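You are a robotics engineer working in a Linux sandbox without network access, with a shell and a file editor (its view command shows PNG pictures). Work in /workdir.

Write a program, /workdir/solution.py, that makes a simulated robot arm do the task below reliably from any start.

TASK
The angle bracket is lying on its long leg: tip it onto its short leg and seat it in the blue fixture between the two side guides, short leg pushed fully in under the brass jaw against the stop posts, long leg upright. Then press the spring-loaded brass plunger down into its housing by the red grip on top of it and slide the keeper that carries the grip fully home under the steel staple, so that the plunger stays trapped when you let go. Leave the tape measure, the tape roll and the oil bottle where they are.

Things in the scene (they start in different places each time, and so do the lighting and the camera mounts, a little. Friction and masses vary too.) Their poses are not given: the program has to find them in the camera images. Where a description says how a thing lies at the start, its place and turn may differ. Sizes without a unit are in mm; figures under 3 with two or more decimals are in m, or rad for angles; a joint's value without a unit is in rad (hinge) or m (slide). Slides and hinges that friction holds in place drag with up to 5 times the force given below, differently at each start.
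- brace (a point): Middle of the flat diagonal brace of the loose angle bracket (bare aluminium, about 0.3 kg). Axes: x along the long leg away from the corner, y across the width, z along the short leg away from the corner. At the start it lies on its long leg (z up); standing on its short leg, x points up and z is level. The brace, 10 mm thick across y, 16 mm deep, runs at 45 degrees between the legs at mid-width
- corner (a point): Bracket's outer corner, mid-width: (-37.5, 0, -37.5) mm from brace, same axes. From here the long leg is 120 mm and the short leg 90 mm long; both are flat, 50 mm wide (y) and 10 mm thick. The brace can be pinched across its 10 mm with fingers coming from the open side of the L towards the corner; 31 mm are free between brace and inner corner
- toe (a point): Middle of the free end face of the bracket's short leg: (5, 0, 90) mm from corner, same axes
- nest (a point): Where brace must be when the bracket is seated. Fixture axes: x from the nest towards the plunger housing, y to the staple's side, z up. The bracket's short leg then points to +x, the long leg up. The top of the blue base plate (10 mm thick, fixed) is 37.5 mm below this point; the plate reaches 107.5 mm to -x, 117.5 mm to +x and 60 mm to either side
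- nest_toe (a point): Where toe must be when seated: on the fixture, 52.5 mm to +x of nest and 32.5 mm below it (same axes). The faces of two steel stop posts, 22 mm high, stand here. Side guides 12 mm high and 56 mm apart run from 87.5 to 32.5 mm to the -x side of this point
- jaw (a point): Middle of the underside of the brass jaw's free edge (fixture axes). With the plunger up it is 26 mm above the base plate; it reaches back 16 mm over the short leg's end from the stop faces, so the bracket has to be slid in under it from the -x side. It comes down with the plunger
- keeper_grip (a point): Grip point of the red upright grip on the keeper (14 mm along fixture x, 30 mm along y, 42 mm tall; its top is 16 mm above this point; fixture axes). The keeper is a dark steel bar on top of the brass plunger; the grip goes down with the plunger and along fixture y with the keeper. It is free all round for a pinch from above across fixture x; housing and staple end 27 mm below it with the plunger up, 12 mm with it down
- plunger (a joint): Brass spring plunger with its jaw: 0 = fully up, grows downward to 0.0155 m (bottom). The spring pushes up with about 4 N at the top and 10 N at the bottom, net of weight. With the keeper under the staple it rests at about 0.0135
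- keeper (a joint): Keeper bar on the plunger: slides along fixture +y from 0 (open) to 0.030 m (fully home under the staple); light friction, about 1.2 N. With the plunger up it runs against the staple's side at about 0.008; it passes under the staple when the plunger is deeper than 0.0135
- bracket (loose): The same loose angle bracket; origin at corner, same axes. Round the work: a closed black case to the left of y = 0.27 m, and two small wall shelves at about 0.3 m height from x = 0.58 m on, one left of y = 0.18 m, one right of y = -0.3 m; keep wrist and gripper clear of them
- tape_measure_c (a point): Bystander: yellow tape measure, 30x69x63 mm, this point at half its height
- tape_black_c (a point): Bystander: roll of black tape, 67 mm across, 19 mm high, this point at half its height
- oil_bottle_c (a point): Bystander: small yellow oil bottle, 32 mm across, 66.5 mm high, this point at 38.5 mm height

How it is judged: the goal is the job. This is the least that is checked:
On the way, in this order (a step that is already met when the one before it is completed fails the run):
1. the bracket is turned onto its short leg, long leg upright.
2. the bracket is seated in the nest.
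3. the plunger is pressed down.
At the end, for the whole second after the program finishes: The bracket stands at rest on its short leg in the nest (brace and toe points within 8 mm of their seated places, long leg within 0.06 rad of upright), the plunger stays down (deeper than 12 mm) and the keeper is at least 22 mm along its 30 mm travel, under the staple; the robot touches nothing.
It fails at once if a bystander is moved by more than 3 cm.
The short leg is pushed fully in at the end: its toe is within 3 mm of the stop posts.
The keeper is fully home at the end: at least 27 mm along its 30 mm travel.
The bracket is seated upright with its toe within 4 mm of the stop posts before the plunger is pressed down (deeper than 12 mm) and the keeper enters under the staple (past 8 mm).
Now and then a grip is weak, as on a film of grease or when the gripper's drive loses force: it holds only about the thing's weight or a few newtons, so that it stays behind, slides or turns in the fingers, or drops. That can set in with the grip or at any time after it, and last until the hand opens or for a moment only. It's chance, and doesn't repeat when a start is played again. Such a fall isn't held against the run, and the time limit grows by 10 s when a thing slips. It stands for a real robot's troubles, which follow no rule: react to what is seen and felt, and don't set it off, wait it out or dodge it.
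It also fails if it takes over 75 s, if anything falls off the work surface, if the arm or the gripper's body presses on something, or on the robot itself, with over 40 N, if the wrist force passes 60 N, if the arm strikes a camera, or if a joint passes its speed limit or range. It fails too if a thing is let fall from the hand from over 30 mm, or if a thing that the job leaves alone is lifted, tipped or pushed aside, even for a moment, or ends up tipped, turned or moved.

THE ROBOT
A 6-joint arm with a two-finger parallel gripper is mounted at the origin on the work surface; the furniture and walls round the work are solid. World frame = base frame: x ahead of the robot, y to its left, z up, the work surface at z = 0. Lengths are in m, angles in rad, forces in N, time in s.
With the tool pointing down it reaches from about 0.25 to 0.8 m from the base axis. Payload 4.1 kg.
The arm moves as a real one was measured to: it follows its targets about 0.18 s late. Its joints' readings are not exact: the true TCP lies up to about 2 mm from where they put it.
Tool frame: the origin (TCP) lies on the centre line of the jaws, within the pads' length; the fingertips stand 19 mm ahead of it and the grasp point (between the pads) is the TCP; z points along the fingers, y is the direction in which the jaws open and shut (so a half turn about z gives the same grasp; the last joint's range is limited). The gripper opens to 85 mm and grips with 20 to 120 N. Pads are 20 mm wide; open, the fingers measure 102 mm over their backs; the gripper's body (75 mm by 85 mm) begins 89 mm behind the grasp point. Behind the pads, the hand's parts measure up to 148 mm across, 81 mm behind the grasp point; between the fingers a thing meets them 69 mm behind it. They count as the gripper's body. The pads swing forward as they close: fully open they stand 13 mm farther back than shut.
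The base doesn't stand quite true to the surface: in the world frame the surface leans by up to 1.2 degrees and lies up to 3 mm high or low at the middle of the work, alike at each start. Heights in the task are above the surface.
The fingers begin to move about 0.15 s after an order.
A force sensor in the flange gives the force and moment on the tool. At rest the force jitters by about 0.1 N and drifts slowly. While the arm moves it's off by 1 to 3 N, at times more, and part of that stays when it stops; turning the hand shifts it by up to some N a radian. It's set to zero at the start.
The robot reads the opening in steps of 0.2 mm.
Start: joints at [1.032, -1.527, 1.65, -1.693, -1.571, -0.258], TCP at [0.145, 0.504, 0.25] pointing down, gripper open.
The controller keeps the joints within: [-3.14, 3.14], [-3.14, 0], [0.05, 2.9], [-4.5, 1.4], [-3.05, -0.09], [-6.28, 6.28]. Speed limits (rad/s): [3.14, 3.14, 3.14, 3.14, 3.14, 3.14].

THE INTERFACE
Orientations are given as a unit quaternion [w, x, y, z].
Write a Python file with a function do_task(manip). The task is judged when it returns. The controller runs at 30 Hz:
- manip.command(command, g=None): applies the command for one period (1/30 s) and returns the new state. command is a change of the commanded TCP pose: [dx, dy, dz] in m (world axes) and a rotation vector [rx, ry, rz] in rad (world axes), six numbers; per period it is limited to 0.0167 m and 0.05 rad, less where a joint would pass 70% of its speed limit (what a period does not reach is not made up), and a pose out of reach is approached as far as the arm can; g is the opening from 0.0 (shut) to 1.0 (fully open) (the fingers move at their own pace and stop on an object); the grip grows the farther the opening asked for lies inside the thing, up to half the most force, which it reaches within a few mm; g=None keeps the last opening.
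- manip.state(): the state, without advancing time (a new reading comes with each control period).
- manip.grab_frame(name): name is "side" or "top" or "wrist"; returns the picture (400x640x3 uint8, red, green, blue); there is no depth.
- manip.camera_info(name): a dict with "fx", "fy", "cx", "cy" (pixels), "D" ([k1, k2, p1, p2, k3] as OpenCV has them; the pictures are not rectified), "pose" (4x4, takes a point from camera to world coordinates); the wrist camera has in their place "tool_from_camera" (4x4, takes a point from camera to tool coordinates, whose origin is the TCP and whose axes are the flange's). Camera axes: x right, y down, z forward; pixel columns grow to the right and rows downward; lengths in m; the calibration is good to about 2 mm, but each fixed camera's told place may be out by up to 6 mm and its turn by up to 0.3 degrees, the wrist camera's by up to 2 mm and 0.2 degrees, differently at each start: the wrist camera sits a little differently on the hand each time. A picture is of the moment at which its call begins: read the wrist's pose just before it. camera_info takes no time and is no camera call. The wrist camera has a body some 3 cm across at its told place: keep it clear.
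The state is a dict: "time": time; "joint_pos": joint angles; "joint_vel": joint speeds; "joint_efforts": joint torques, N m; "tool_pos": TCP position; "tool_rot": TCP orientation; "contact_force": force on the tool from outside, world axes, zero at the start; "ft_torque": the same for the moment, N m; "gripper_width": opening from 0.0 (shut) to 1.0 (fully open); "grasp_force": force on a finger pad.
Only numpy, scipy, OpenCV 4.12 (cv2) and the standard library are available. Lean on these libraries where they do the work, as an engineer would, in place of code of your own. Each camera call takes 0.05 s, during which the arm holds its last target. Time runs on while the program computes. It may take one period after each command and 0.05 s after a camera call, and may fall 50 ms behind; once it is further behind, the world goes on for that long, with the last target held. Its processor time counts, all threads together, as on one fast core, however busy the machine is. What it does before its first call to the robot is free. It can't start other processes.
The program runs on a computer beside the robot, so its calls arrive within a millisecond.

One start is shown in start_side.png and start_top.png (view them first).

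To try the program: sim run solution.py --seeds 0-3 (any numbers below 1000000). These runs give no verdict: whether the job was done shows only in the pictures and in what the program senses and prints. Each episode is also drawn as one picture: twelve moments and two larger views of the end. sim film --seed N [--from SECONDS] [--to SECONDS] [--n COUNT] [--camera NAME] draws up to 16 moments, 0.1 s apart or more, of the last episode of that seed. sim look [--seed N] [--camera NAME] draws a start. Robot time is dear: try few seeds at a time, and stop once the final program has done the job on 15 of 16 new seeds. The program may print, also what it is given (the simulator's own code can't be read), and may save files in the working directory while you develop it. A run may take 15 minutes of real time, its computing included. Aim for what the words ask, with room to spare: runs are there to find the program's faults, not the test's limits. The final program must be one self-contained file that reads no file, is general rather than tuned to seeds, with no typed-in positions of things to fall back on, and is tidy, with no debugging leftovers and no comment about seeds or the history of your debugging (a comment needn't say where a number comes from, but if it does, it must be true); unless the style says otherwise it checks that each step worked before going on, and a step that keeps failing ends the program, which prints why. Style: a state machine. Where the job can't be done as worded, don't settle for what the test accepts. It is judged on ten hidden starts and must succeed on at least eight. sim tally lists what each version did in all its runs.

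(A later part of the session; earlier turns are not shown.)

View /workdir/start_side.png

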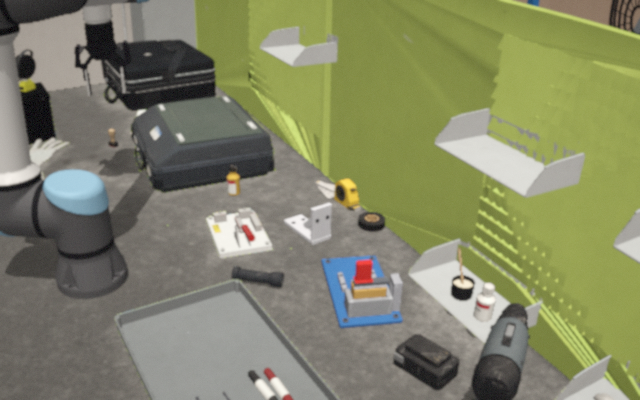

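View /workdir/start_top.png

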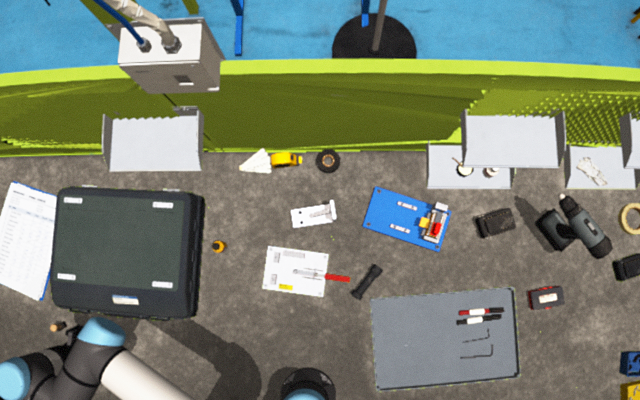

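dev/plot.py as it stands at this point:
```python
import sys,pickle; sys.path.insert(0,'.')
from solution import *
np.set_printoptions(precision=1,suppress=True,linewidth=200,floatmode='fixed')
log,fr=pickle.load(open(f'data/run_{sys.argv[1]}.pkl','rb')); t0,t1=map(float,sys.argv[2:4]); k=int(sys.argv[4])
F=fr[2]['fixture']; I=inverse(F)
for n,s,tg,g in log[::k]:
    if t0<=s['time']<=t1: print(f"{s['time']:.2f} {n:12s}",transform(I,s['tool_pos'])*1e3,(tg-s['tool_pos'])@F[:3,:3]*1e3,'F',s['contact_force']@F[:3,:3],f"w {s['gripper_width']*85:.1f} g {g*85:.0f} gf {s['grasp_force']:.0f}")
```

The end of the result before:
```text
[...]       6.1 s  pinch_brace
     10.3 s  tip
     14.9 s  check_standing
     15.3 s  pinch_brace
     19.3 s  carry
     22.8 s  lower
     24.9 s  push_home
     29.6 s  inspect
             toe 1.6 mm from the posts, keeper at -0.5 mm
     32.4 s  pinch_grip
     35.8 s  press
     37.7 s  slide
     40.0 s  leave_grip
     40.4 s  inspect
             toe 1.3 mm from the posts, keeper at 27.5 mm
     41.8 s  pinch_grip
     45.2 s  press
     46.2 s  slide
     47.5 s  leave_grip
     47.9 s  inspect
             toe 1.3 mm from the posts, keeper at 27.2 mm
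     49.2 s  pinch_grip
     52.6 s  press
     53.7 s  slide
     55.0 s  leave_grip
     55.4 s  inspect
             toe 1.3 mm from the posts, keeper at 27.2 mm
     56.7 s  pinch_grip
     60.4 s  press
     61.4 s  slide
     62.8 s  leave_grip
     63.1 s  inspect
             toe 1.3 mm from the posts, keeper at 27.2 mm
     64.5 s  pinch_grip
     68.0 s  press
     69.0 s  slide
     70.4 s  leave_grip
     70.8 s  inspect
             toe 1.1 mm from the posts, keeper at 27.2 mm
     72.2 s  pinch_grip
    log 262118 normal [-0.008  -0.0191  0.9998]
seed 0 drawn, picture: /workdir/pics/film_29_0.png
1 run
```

```bash
cd /workdir; python3 dev/plot.py 262118 33.8 40.4 2; python3 dev/plot.py 262118 45.2 47.6 2; python3 dev/ov.py 262118 7 8 >/dev/null;  python3 -c "
import cv2,numpy as np
a=cv2.imread('m.png'); cv2.imwrite('m.png',cv2.resize(np.hstack([a[170:600,250:700],a[170:600,1150:1600]]),None,fx=2,fy=2))"
```

View /workdir/m.png

```text
33.80 pinch_grip   [ 76.0  -9.0 117.4] [ -0.0  -0.2 -10.9] F [ 4.7 -2.4  0.9] w 32.1 g 32 gf 0
33.87 pinch_grip   [ 76.0  -9.1 112.3] [ -0.0  -0.2 -10.9] F [ 4.8 -3.1  0.8] w 32.1 g 32 gf 0
33.93 pinch_grip   [ 76.0  -9.1 107.2] [ -0.0  -0.1 -10.0] F [ 4.9 -2.9  0.3] w 32.1 g 32 gf 0
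34.00 pinch_grip   [ 76.0  -9.2 102.6] [-0.0 -0.1 -8.3] F [ 4.9 -2.7  0.7] w 32.1 g 32 gf 0
34.07 pinch_grip   [76.0 -9.3 98.7] [ 0.0 -0.0 -6.1] F [ 4.8 -3.3 -0.1] w 32.1 g 32 gf 0
34.13 pinch_grip   [76.0 -9.3 95.8] [-0.0 -0.0 -3.9] F [ 5.1 -3.2  0.2] w 32.1 g 32 gf 0
34.20 pinch_grip   [75.9 -9.4 93.9] [ 0.0  0.0 -2.0] F [ 4.7 -3.1 -0.1] w 32.1 g 32 gf 0
34.27 pinch_grip   [76.0 -9.4 92.9] [ 0.0  0.0 -1.0] F [ 4.7 -3.0  0.3] w 32.1 g 32 gf 0
34.33 pinch_grip   [76.0 -9.4 92.4] [ 0.0  0.0 -0.5] F [ 4.6 -3.1  0.1] w 32.1 g 32 gf 0
34.40 pinch_grip   [76.0 -9.4 92.2] [ 0.0  0.0 -0.2] F [ 4.7 -2.9  0.2] w 32.1 g 32 gf 0
34.47 pinch_grip   [76.0 -9.3 92.1] [ 0.0  0.0 -0.1] F [ 4.7 -2.9  0.3] w 32.1 g 32 gf 0
34.53 pinch_grip   [76.0 -9.3 92.0] [ 0.0  0.0 -0.1] F [ 4.9 -3.1  0.5] w 32.1 g 32 gf 0
34.60 pinch_grip   [76.0 -9.3 92.0] [ 0.0  0.0 -0.0] F [ 4.8 -3.1  0.5] w 32.1 g 22 gf 0
34.67 pinch_grip   [76.0 -9.3 92.0] [-0.0  0.0 -0.0] F [ 4.6 -2.9  0.6] w 32.1 g 21 gf 0
34.73 pinch_grip   [76.0 -9.3 91.9] [ 0.0  0.0 -0.0] F [ 4.9 -3.0  0.5] w 26.2 g 20 gf 0
34.80 pinch_grip   [76.0 -9.3 91.9] [-0.0  0.0 -0.0] F [ 4.7 -3.2  0.4] w 21.5 g 19 gf 0
34.87 pinch_grip   [76.0 -9.3 91.9] [-0.0  0.0 -0.0] F [ 4.3 -3.2  0.8] w 20.5 g 18 gf 0
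34.93 pinch_grip   [75.8 -9.3 91.9] [ 0.2  0.0 -0.0] F [ 2.7 -3.7  2.6] w 19.3 g 17 gf 4
35.00 pinch_grip   [75.8 -9.3 92.0] [ 0.2 -0.0 -0.1] F [ 2.8 -4.3  3.4] w 18.4 g 16 gf 13
35.07 pinch_grip   [75.8 -9.3 92.1] [ 0.1 -0.0 -0.1] F [ 2.7 -4.6  3.9] w 17.5 g 15 gf 21
35.13 pinch_grip   [75.8 -9.3 92.1] [ 0.1 -0.0 -0.1] F [ 2.6 -4.5  3.8] w 16.5 g 14 gf 30
35.20 pinch_grip   [75.7 -9.3 92.1] [ 0.1 -0.0 -0.2] F [ 2.9 -4.7  3.9] w 15.8 g 13 gf 39
35.27 pinch_grip   [75.7 -9.3 92.1] [ 0.1 -0.0 -0.2] F [ 3.1 -4.6  4.0] w 14.9 g 11 gf 48
35.33 pinch_grip   [75.7 -9.3 92.1] [ 0.1 -0.0 -0.2] F [ 3.3 -4.8  4.0] w 13.9 g 10 gf 57
35.40 pinch_grip   [75.7 -9.3 92.1] [ 0.0 -0.0 -0.2] F [ 3.4 -4.6  3.9] w 13.4 g 9 gf 60
35.47 pinch_grip   [75.7 -9.3 92.1] [ 0.0 -0.0 -0.2] F [ 3.7 -4.7  4.1] w 13.4 g 8 gf 60
35.53 pinch_grip   [75.7 -9.3 92.1] [ 0.0 -0.0 -0.2] F [ 3.7 -4.6  4.0] w 13.4 g 7 gf 60
35.60 pinch_grip   [75.7 -9.3 92.1] [ 0.0 -0.0 -0.2] F [ 3.7 -4.7  4.1] w 13.4 g 7 gf 60
35.67 pinch_grip   [75.7 -9.3 92.1] [ 0.0 -0.0 -0.2] F [ 3.8 -4.6  4.1] w 13.4 g 7 gf 60
35.73 pinch_grip   [75.7 -9.3 92.1] [ 0.0 -0.0 -0.2] F [ 3.9 -4.5  4.2] w 13.4 g 7 gf 60
35.80 pinch_grip   [75.7 -9.3 92.1] [-0.0 -0.0 -0.2] F [ 4.0 -4.6  4.0] w 13.4 g 7 gf 60
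35.87 press        [75.7 -9.3 92.1] [-0.0 -0.0 -0.2] F [ 3.9 -4.7  4.0] w 13.4 g 7 gf 60
35.93 press        [75.7 -9.3 92.1] [-0.0 -0.0 -0.6] F [ 4.1 -4.9  4.1] w 13.4 g 7 gf 60
36.00 press        [75.7 -9.3 91.9] [-0.0 -0.0 -1.1] F [ 4.1 -4.9  4.6] w 13.4 g 7 gf 60
36.07 press        [75.7 -9.3 91.5] [-0.0 -0.0 -1.8] F [ 3.7 -4.9  4.6] w 13.4 g 7 gf 60
36.13 press        [75.7 -9.3 90.7] [-0.0 -0.0 -2.5] F [ 4.1 -5.3  5.1] w 13.4 g 7 gf 60
36.20 press        [75.7 -9.3 89.7] [-0.0 -0.1 -3.1] F [ 4.1 -5.4  5.5] w 13.4 g 7 gf 60
36.27 press        [75.7 -9.3 88.3] [-0.0 -0.1 -3.5] F [ 4.1 -5.9  5.7] w 13.4 g 7 gf 60
36.33 press        [75.7 -9.3 86.9] [-0.0 -0.1 -3.7] F [ 4.1 -6.0  6.4] w 13.4 g 7 gf 60
36.40 press        [75.7 -9.3 85.3] [-0.1 -0.1 -3.6] F [ 3.8 -6.0  6.7] w 13.4 g 7 gf 60
36.47 press        [75.8 -9.3 83.9] [-0.1 -0.1 -3.3] F [ 3.8 -6.0  7.5] w 13.4 g 7 gf 60
36.53 press        [75.8 -9.3 82.6] [-0.1 -0.1 -2.7] F [ 3.7 -5.3  7.9] w 13.4 g 7 gf 60
36.60 press        [75.8 -9.3 81.5] [-0.1 -0.1 -2.0] F [ 3.7 -6.0  8.4] w 13.4 g 7 gf 60
36.67 press        [75.8 -9.3 80.8] [-0.1 -0.2 -1.4] F [ 4.0 -6.1  8.4] w 13.4 g 7 gf 61
36.73 press        [75.8 -9.3 80.4] [-0.1 -0.2 -1.3] F [ 3.8 -6.2  8.7] w 13.4 g 7 gf 61
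36.80 press        [75.8 -9.2 80.0] [-0.1 -0.2 -1.3] F [ 3.9 -6.0  9.1] w 13.4 g 7 gf 61
36.87 press        [75.8 -9.2 79.6] [-0.1 -0.2 -1.4] F [ 4.0 -6.0  9.2] w 13.4 g 7 gf 61
36.93 press        [75.8 -9.2 79.2] [-0.1 -0.2 -1.4] F [ 3.3 -6.0  9.1] w 13.4 g 7 gf 61
37.00 press        [75.8 -9.2 78.8] [-0.1 -0.2 -1.4] F [ 3.6 -5.7  9.6] w 13.4 g 7 gf 61
37.07 press        [75.8 -9.2 78.5] [-0.1 -0.2 -1.4] F [ 3.8 -5.7  9.5] w 13.4 g 7 gf 61
37.13 press        [75.8 -9.2 78.1] [-0.1 -0.2 -1.4] F [ 3.9 -5.7  9.7] w 13.4 g 7 gf 61
37.20 press        [75.8 -9.2 77.7] [-0.1 -0.3 -1.4] F [ 4.2 -5.5  9.9] w 13.4 g 7 gf 61
37.27 press        [75.8 -9.2 77.3] [-0.1 -0.3 -1.4] F [ 4.0 -5.6 10.3] w 13.4 g 7 gf 61
37.33 press        [75.8 -9.2 76.9] [-0.1 -0.3 -1.5] F [ 3.9 -5.7 10.3] w 13.4 g 7 gf 61
37.40 press        [75.8 -9.1 76.6] [-0.1 -0.4 -1.6] F [ 3.2 -5.6 14.6] w 13.4 g 7 gf 61
37.47 press        [75.9 -8.9 76.5] [-0.2 -0.6 -1.9] F [ 2.3 -5.7 18.0] w 13.4 g 7 gf 62
37.53 press        [75.9 -8.6 76.4] [-0.0 -0.2  0.1] F [ 2.0 -5.6 20.2] w 13.4 g 7 gf 62
37.60 press        [75.9 -8.6 76.6] [ 0.0 -0.3 -0.1] F [ 2.8 -4.5 12.4] w 13.4 g 7 gf 61
37.67 press        [75.9 -8.6 76.8] [ 0.0 -0.3 -0.3] F [ 3.1 -3.9 10.1] w 13.4 g 7 gf 61
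37.73 press        [75.9 -8.5 76.9] [ 0.0 -0.3 -0.4] F [ 3.1 -4.6 10.1] w 13.4 g 7 gf 61
37.80 slide        [75.9 -8.5 77.0] [-0.0  0.5 -0.6] F [ 3.0 -5.3 10.1] w 13.4 g 7 gf 61
37.87 slide        [75.9 -8.2 77.0] [-0.0  1.8 -0.6] F [ 3.2 -6.3 10.1] w 13.4 g 7 gf 61
37.93 slide        [75.8 -7.3 77.0] [-0.0  2.6 -0.7] F [ 3.0 -6.4 10.0] w 13.4 g 7 gf 61
38.00 slide        [75.8 -6.0 77.0] [-0.0  2.9 -0.7] F [ 2.5 -6.3  9.8] w 13.4 g 7 gf 61
38.07 slide        [75.8 -4.5 76.9] [-0.0  3.1 -0.7] F [ 2.5 -6.6  9.8] w 13.4 g 7 gf 61
38.13 slide        [75.8 -2.9 76.8] [-0.0  3.2 -0.7] F [ 3.1 -6.4  9.8] w 13.4 g 7 gf 61
38.20 slide        [75.8 -1.3 76.8] [-0.0  3.3 -0.7] F [ 2.9 -6.0 10.4] w 13.4 g 7 gf 61
38.27 slide        [75.7  0.4 76.7] [-0.1  3.3 -0.8] F [ 2.6 -6.0  9.6] w 13.4 g 7 gf 61
38.33 slide        [75.7  2.0 76.7] [-0.1  3.3 -0.8] F [ 2.3 -5.9 10.5] w 13.4 g 7 gf 61
38.40 slide        [75.7  3.7 76.6] [-0.1  3.2 -0.8] F [ 2.9 -6.2 11.3] w 13.4 g 7 gf 61
38.47 slide        [75.7  5.4 76.6] [-0.1  3.2 -0.8] F [ 2.6 -6.3 11.6] w 13.4 g 7 gf 61
38.53 slide        [75.6  7.1 76.6] [-0.1  3.2 -0.9] F [ 2.3 -6.4 12.2] w 13.4 g 7 gf 61
38.60 slide        [75.6  8.8 76.6] [-0.1  3.2 -0.9] F [ 2.6 -6.6 11.9] w 13.4 g 7 gf 61
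38.67 slide        [75.6 10.5 76.5] [-0.1  3.1 -0.9] F [ 2.3 -6.7 12.2] w 13.4 g 7 gf 61
38.73 slide        [75.6 12.2 76.5] [-0.1  3.1 -1.0] F [ 2.1 -6.4 12.9] w 13.4 g 7 gf 61
38.80 slide        [75.5 13.9 76.5] [-0.1  3.1 -1.0] F [ 2.3 -6.0 13.0] w 13.4 g 7 gf 61
38.87 slide        [75.5 15.5 76.5] [-0.1  3.1 -1.0] F [ 2.5 -6.4 13.3] w 13.4 g 7 gf 61
38.93 slide        [75.5 17.1 76.5] [-0.1  1.9 -1.0] F [ 2.2 -6.1 13.2] w 13.4 g 7 gf 61
39.00 slide        [75.5 17.9 76.4] [-0.2  1.5 -0.9] F [  1.9 -15.2  20.2] w 13.4 g 7 gf 62
39.07 slide        [75.5 18.2 76.3] [-0.2  1.7 -0.8] F [  1.3 -21.7  24.7] w 13.4 g 7 gf 62
39.13 slide        [75.5 18.2 76.4] [-0.0 -0.1 -0.1] F [  1.5 -20.7  21.4] w 13.4 g 7 gf 62
39.20 slide        [75.6 18.1 76.6] [-0.1 -0.0 -0.2] F [  2.7 -15.8  14.7] w 13.4 g 7 gf 61
39.27 slide        [75.6 18.0 76.6] [-0.1  0.1 -0.3] F [  3.2 -12.8  11.4] w 13.4 g 7 gf 61
39.33 slide        [75.5 17.9 76.7] [-0.1  0.1 -0.3] F [  3.4 -11.4  10.2] w 13.4 g 7 gf 61
39.40 slide        [75.5 17.9 76.7] [-0.1  0.2 -0.3] F [  3.5 -10.7  10.0] w 13.4 g 7 gf 61
39.47 slide        [75.6 17.9 76.7] [-0.1  0.2 -0.1] F [  3.4 -10.5   9.9] w 13.4 g 7 gf 61
39.53 slide        [75.5 17.9 76.9] [-0.1  0.2  0.1] F [  3.4 -10.3   9.7] w 13.4 g 7 gf 61
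39.60 slide        [75.5 17.9 77.1] [-0.1  0.2  0.4] F [  3.2 -10.4   9.7] w 13.4 g 7 gf 61
39.67 slide        [75.5 17.9 77.4] [-0.0  0.2  0.5] F [  3.4 -10.4   9.7] w 13.4 g 7 gf 61
39.73 slide        [75.5 17.9 77.8] [-0.0  0.2  0.4] F [  3.3 -10.2   9.6] w 13.4 g 7 gf 61
39.80 slide        [75.5 17.9 78.1] [-0.0  0.2  0.2] F [  3.4 -10.4   9.2] w 13.4 g 7 gf 61
39.87 slide        [75.5 17.9 78.4] [-0.0  0.2 -0.0] F [  3.3 -10.2   9.3] w 13.4 g 7 gf 61
39.93 slide        [75.5 17.9 78.5] [-0.0  0.2 -0.2] F [ 3.2 -9.9  9.4] w 13.4 g 7 gf 61
40.00 slide        [75.5 17.9 78.6] [-0.1  0.2 -0.3] F [ 3.2 -9.8  9.1] w 13.4 g 7 gf 61
40.07 leave_grip   [75.5 17.9 78.7] [-0.0  0.2 -0.3] F [ 3.4 -9.9  8.9] w 13.4 g 32 gf 61
40.13 leave_grip   [75.5 17.9 78.7] [-0.0  0.2 -0.3] F [ 3.2 -9.8  8.8] w 13.4 g 32 gf 61
40.20 leave_grip   [75.5 17.9 78.7] [-0.0  0.2 -0.3] F [ 3.3 -9.1  7.2] w 15.1 g 32 gf 47
40.27 leave_grip   [75.5 18.0 78.4] [ 0.0  0.1 -0.1] F [ 4.7 -3.5  0.2] w 24.5 g 32 gf 0
40.33 leave_grip   [75.5 18.1 78.4] [-0.0  0.0 -0.0] F [ 4.7 -3.2 -0.0] w 31.8 g 32 gf 0
40.40 leave_grip   [75.5 18.1 78.4] [ 0.0  0.0 -0.0] F [ 4.6 -3.3  0.1] w 32.1 g 32 gf 0
45.23 press        [75.4 18.7 78.7] [ 0.0 -0.0 -0.4] F [ 3.2 -6.9  7.6] w 13.7 g 7 gf 59
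45.29 press        [75.4 18.7 78.7] [ 0.0 -0.0 -0.4] F [ 3.2 -7.2  7.6] w 13.7 g 7 gf 59
45.36 press        [75.4 18.7 78.7] [ 0.0 -0.0 -0.4] F [ 3.3 -7.2  7.6] w 13.7 g 7 gf 59
45.42 press        [75.4 18.7 78.7] [ 0.0 -0.0 -0.7] F [ 3.2 -7.7  8.6] w 13.7 g 7 gf 60
45.49 press        [75.4 18.7 78.6] [ 0.0 -0.0 -1.0] F [ 3.2 -7.8  9.3] w 13.7 g 7 gf 60
45.56 press        [75.4 18.7 78.3] [ 0.0 -0.0 -1.2] F [ 3.3 -8.0  9.4] w 13.7 g 7 gf 60
45.62 press        [75.4 18.7 78.0] [ 0.0 -0.0 -1.3] F [ 3.1 -8.0  9.5] w 13.7 g 7 gf 60
45.69 press        [75.5 18.7 77.6] [ 0.0 -0.0 -1.3] F [ 3.2 -8.3  9.7] w 13.7 g 7 gf 60
45.76 press        [75.5 18.7 77.3] [ 0.0 -0.0 -1.3] F [ 2.9 -8.4 10.0] w 13.7 g 7 gf 60
45.83 press        [75.5 18.7 76.9] [ 0.0 -0.0 -1.3] F [ 2.9 -8.2 10.2] w 13.7 g 7 gf 60
45.89 press        [75.5 18.7 76.5] [ 0.0 -0.0 -1.3] F [ 2.7 -9.0 12.6] w 13.7 g 7 gf 60
45.96 press        [75.5 18.7 76.3] [-0.0 -0.1 -1.6] F [  1.4 -11.8  18.4] w 13.7 g 7 gf 61
46.02 press        [75.5 18.7 76.2] [-0.0 -0.0  0.1] F [  1.0 -13.8  22.1] w 13.7 g 7 gf 61
46.09 press        [75.5 18.7 76.4] [ 0.0 -0.0 -0.1] F [  2.0 -10.9  15.0] w 13.7 g 7 gf 60
46.16 press        [75.5 18.7 76.5] [ 0.0  0.0 -0.2] F [ 2.6 -9.1 10.5] w 13.7 g 7 gf 60
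46.23 press        [75.5 18.7 76.6] [ 0.0  0.0 -0.3] F [ 2.9 -8.7 10.2] w 13.7 g 7 gf 60
46.29 slide        [75.5 18.7 76.7] [ 0.0  0.2 -0.4] F [ 2.8 -8.7  9.9] w 13.7 g 7 gf 60
46.36 slide        [75.5 18.7 76.7] [-0.0  0.6 -0.5] F [ 2.9 -9.9 10.0] w 13.7 g 7 gf 60
46.42 slide        [75.5 18.8 76.6] [-0.0  0.9 -0.4] F [  2.9 -11.6   9.9] w 13.7 g 7 gf 60
46.49 slide        [75.5 18.9 76.5] [-0.1  1.2 -0.4] F [  2.7 -14.9  13.1] w 13.7 g 7 gf 60
46.56 slide        [75.5 19.0 76.5] [-0.1  1.5 -0.4] F [  2.6 -18.1  16.1] w 13.7 g 7 gf 60
46.62 slide        [75.5 19.0 76.5] [-0.0 -0.0 -0.0] F [  3.0 -16.7  14.4] w 13.7 g 7 gf 60
46.69 slide        [75.5 18.9 76.6] [-0.0  0.1 -0.1] F [  3.3 -13.2  10.3] w 13.7 g 7 gf 60
46.76 slide        [75.5 18.8 76.7] [-0.0  0.1 -0.2] F [  3.6 -11.8  10.1] w 13.7 g 7 gf 60
46.83 slide        [75.5 18.8 76.8] [-0.0  0.2 -0.3] F [  3.6 -10.7   9.9] w 13.7 g 7 gf 60
46.89 slide        [75.5 18.8 76.8] [-0.0  0.2 -0.3] F [  3.5 -10.5  10.1] w 13.7 g 7 gf 60
46.96 slide        [75.5 18.8 76.9] [-0.0  0.2 -0.1] F [  3.6 -10.4   9.9] w 13.7 g 7 gf 60
47.02 slide        [75.5 18.8 77.0] [-0.0  0.2  0.1] F [  3.5 -10.0   9.7] w 13.7 g 7 gf 60
47.09 slide        [75.5 18.7 77.3] [-0.0  0.2  0.4] F [  3.2 -10.4   9.9] w 13.7 g 7 gf 60
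47.16 slide        [75.5 18.7 77.6] [-0.0  0.3  0.5] F [  3.3 -10.2   9.7] w 13.7 g 7 gf 60
47.23 slide        [75.5 18.7 78.0] [-0.0  0.3  0.4] F [  3.4 -10.3   9.2] w 13.7 g 7 gf 60
47.29 slide        [75.5 18.7 78.3] [-0.0  0.3  0.2] F [  3.4 -10.3   9.3] w 13.7 g 7 gf 60
47.36 slide        [75.5 18.7 78.5] [-0.0  0.2 -0.0] F [  3.3 -10.4   9.2] w 13.7 g 7 gf 60
47.42 slide        [75.5 18.8 78.7] [-0.0  0.2 -0.2] F [  3.6 -10.1   9.2] w 13.7 g 7 gf 60
47.49 slide        [75.5 18.8 78.7] [-0.0  0.2 -0.2] F [ 3.7 -9.3  7.7] w 13.7 g 7 gf 60
47.56 leave_grip   [75.5 18.8 78.8] [-0.0  0.2 -0.2] F [ 3.7 -9.2  7.4] w 13.7 g 32 gf 59
```

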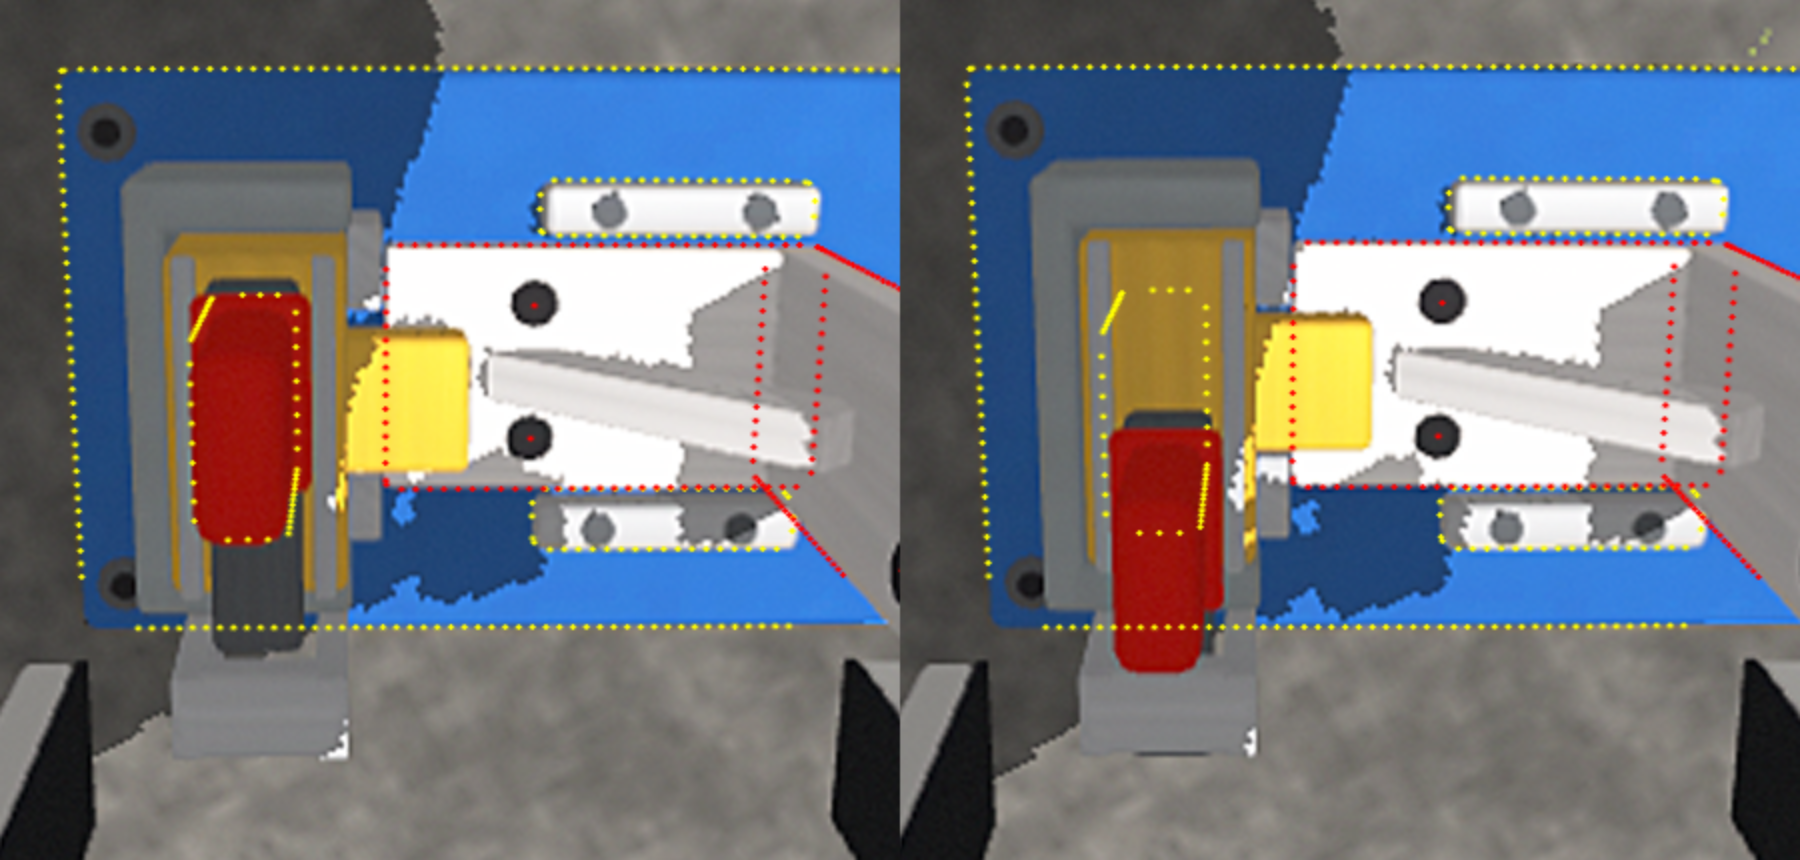

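```bash
cd /workdir; cat solution.py > dev/p3.py; cat >> dev/p3.py <<'E'

def do_task(m):
    j=Job(m); a=j.arm; j.survey(); j.locate_fixture()
    def see():
        a.travel(j.clamp_hand((45 * MM, 10 * MM, SAFE_HEIGHT + 5 * MM))); v=a.look()
        j.fixture,s=measure_fixture(v,j.fixture,[3*MM]*3+[.003,.003,.01],(8,4,2)); j.keeper=measure_keeper(v,j.fixture); print("seen",j.keeper*1e3)
    def at(n): print(n,(transform(inverse(j.fixture),a.pose[:3,3])*1e3).round(1),(a.force@j.fixture[:3,:3]).round(1))
    y=j.fixture[:3,1]
    see(); j.pinch_grip(); at("start"); print(a.feel(-y,8*MM,4*MM,10)); at("back stop"); a.set_opening(.032); see(); j.pinch_grip(); at("regrip")
    print(a.feel(y,14*MM,5*MM,10)); at("staple side"); a.move(moved(a.target,-3*MM*y),speed=.02); j.press(); at("pressed"); j.slide(); at("home"); a.set_opening(.032); see()
E
sim run dev/p3.py --seeds 0-1
```

```text
seed 0: ran (26.39 s, 0.34 s of it while the program computed)
  peaks (forces smoothed over 0.04 s; joint_speed as a share of its limit): {'wrist_N': 40.87, 'joint_speed': 0.28}
  printed:
    seen [ 0.77905519 -0.64992963 -0.00096643]
    start [ 74.9 -10.5  92.3] [-1.1 -0.6  3.7]
    True
    back stop [ 74.9 -13.6  92.8] [-0.5  5.4 -1.6]
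    seen [ 1.15031626e+00 -3.94596913e+00 -1.61933148e-03]
    regrip [ 75.4 -13.8  92.2] [-1.1 -0.6  3.6]
    True
    staple side [75.3 -5.6 92. ] [-0.2 -4.8  3. ]
    pressed [75.3 -7.5 77.1] [-2.1 -2.   9.8]
    home [75.1 16.7 79.1] [-1.1 -8.   8.6]
    seen [  1.21000083  27.0774014  -13.49707052]
seed 1: ran (25.44 s, 0.26 s of it while the program computed)
  peaks (forces smoothed over 0.04 s; joint_speed as a share of its limit): {'wrist_N': 34.7, 'joint_speed': 0.29}
  printed:
    seen [ 1.78774095e+00 -2.46525238e+00 -2.13786935e-03]
    start [ 74.6 -12.3  92.1] [-5.4 -0.8  3.5]
    True
    back stop [ 74.4 -13.6  92.6] [-1.5  5.2 -0.5]
    seen [ 1.74658507 -3.80357218 -0.00411806]
    regrip [ 74.7 -13.6  92.1] [-5.2 -0.6  3.7]
    True
    staple side [74.4 -5.5 91.9] [-2.6 -4.8  2.4]
    pressed [74.4 -7.4 77.2] [-3.8 -1.1  9.8]
    home [74.1 16.7 79.2] [-2.5 -6.9  8.8]
    seen [  1.69926858  27.10484885 -13.4977322 ]
seed 0 drawn, picture: /workdir/pics/film_31_0.png
seed 1 drawn, picture: /workdir/pics/film_31_1.png
2 run
```

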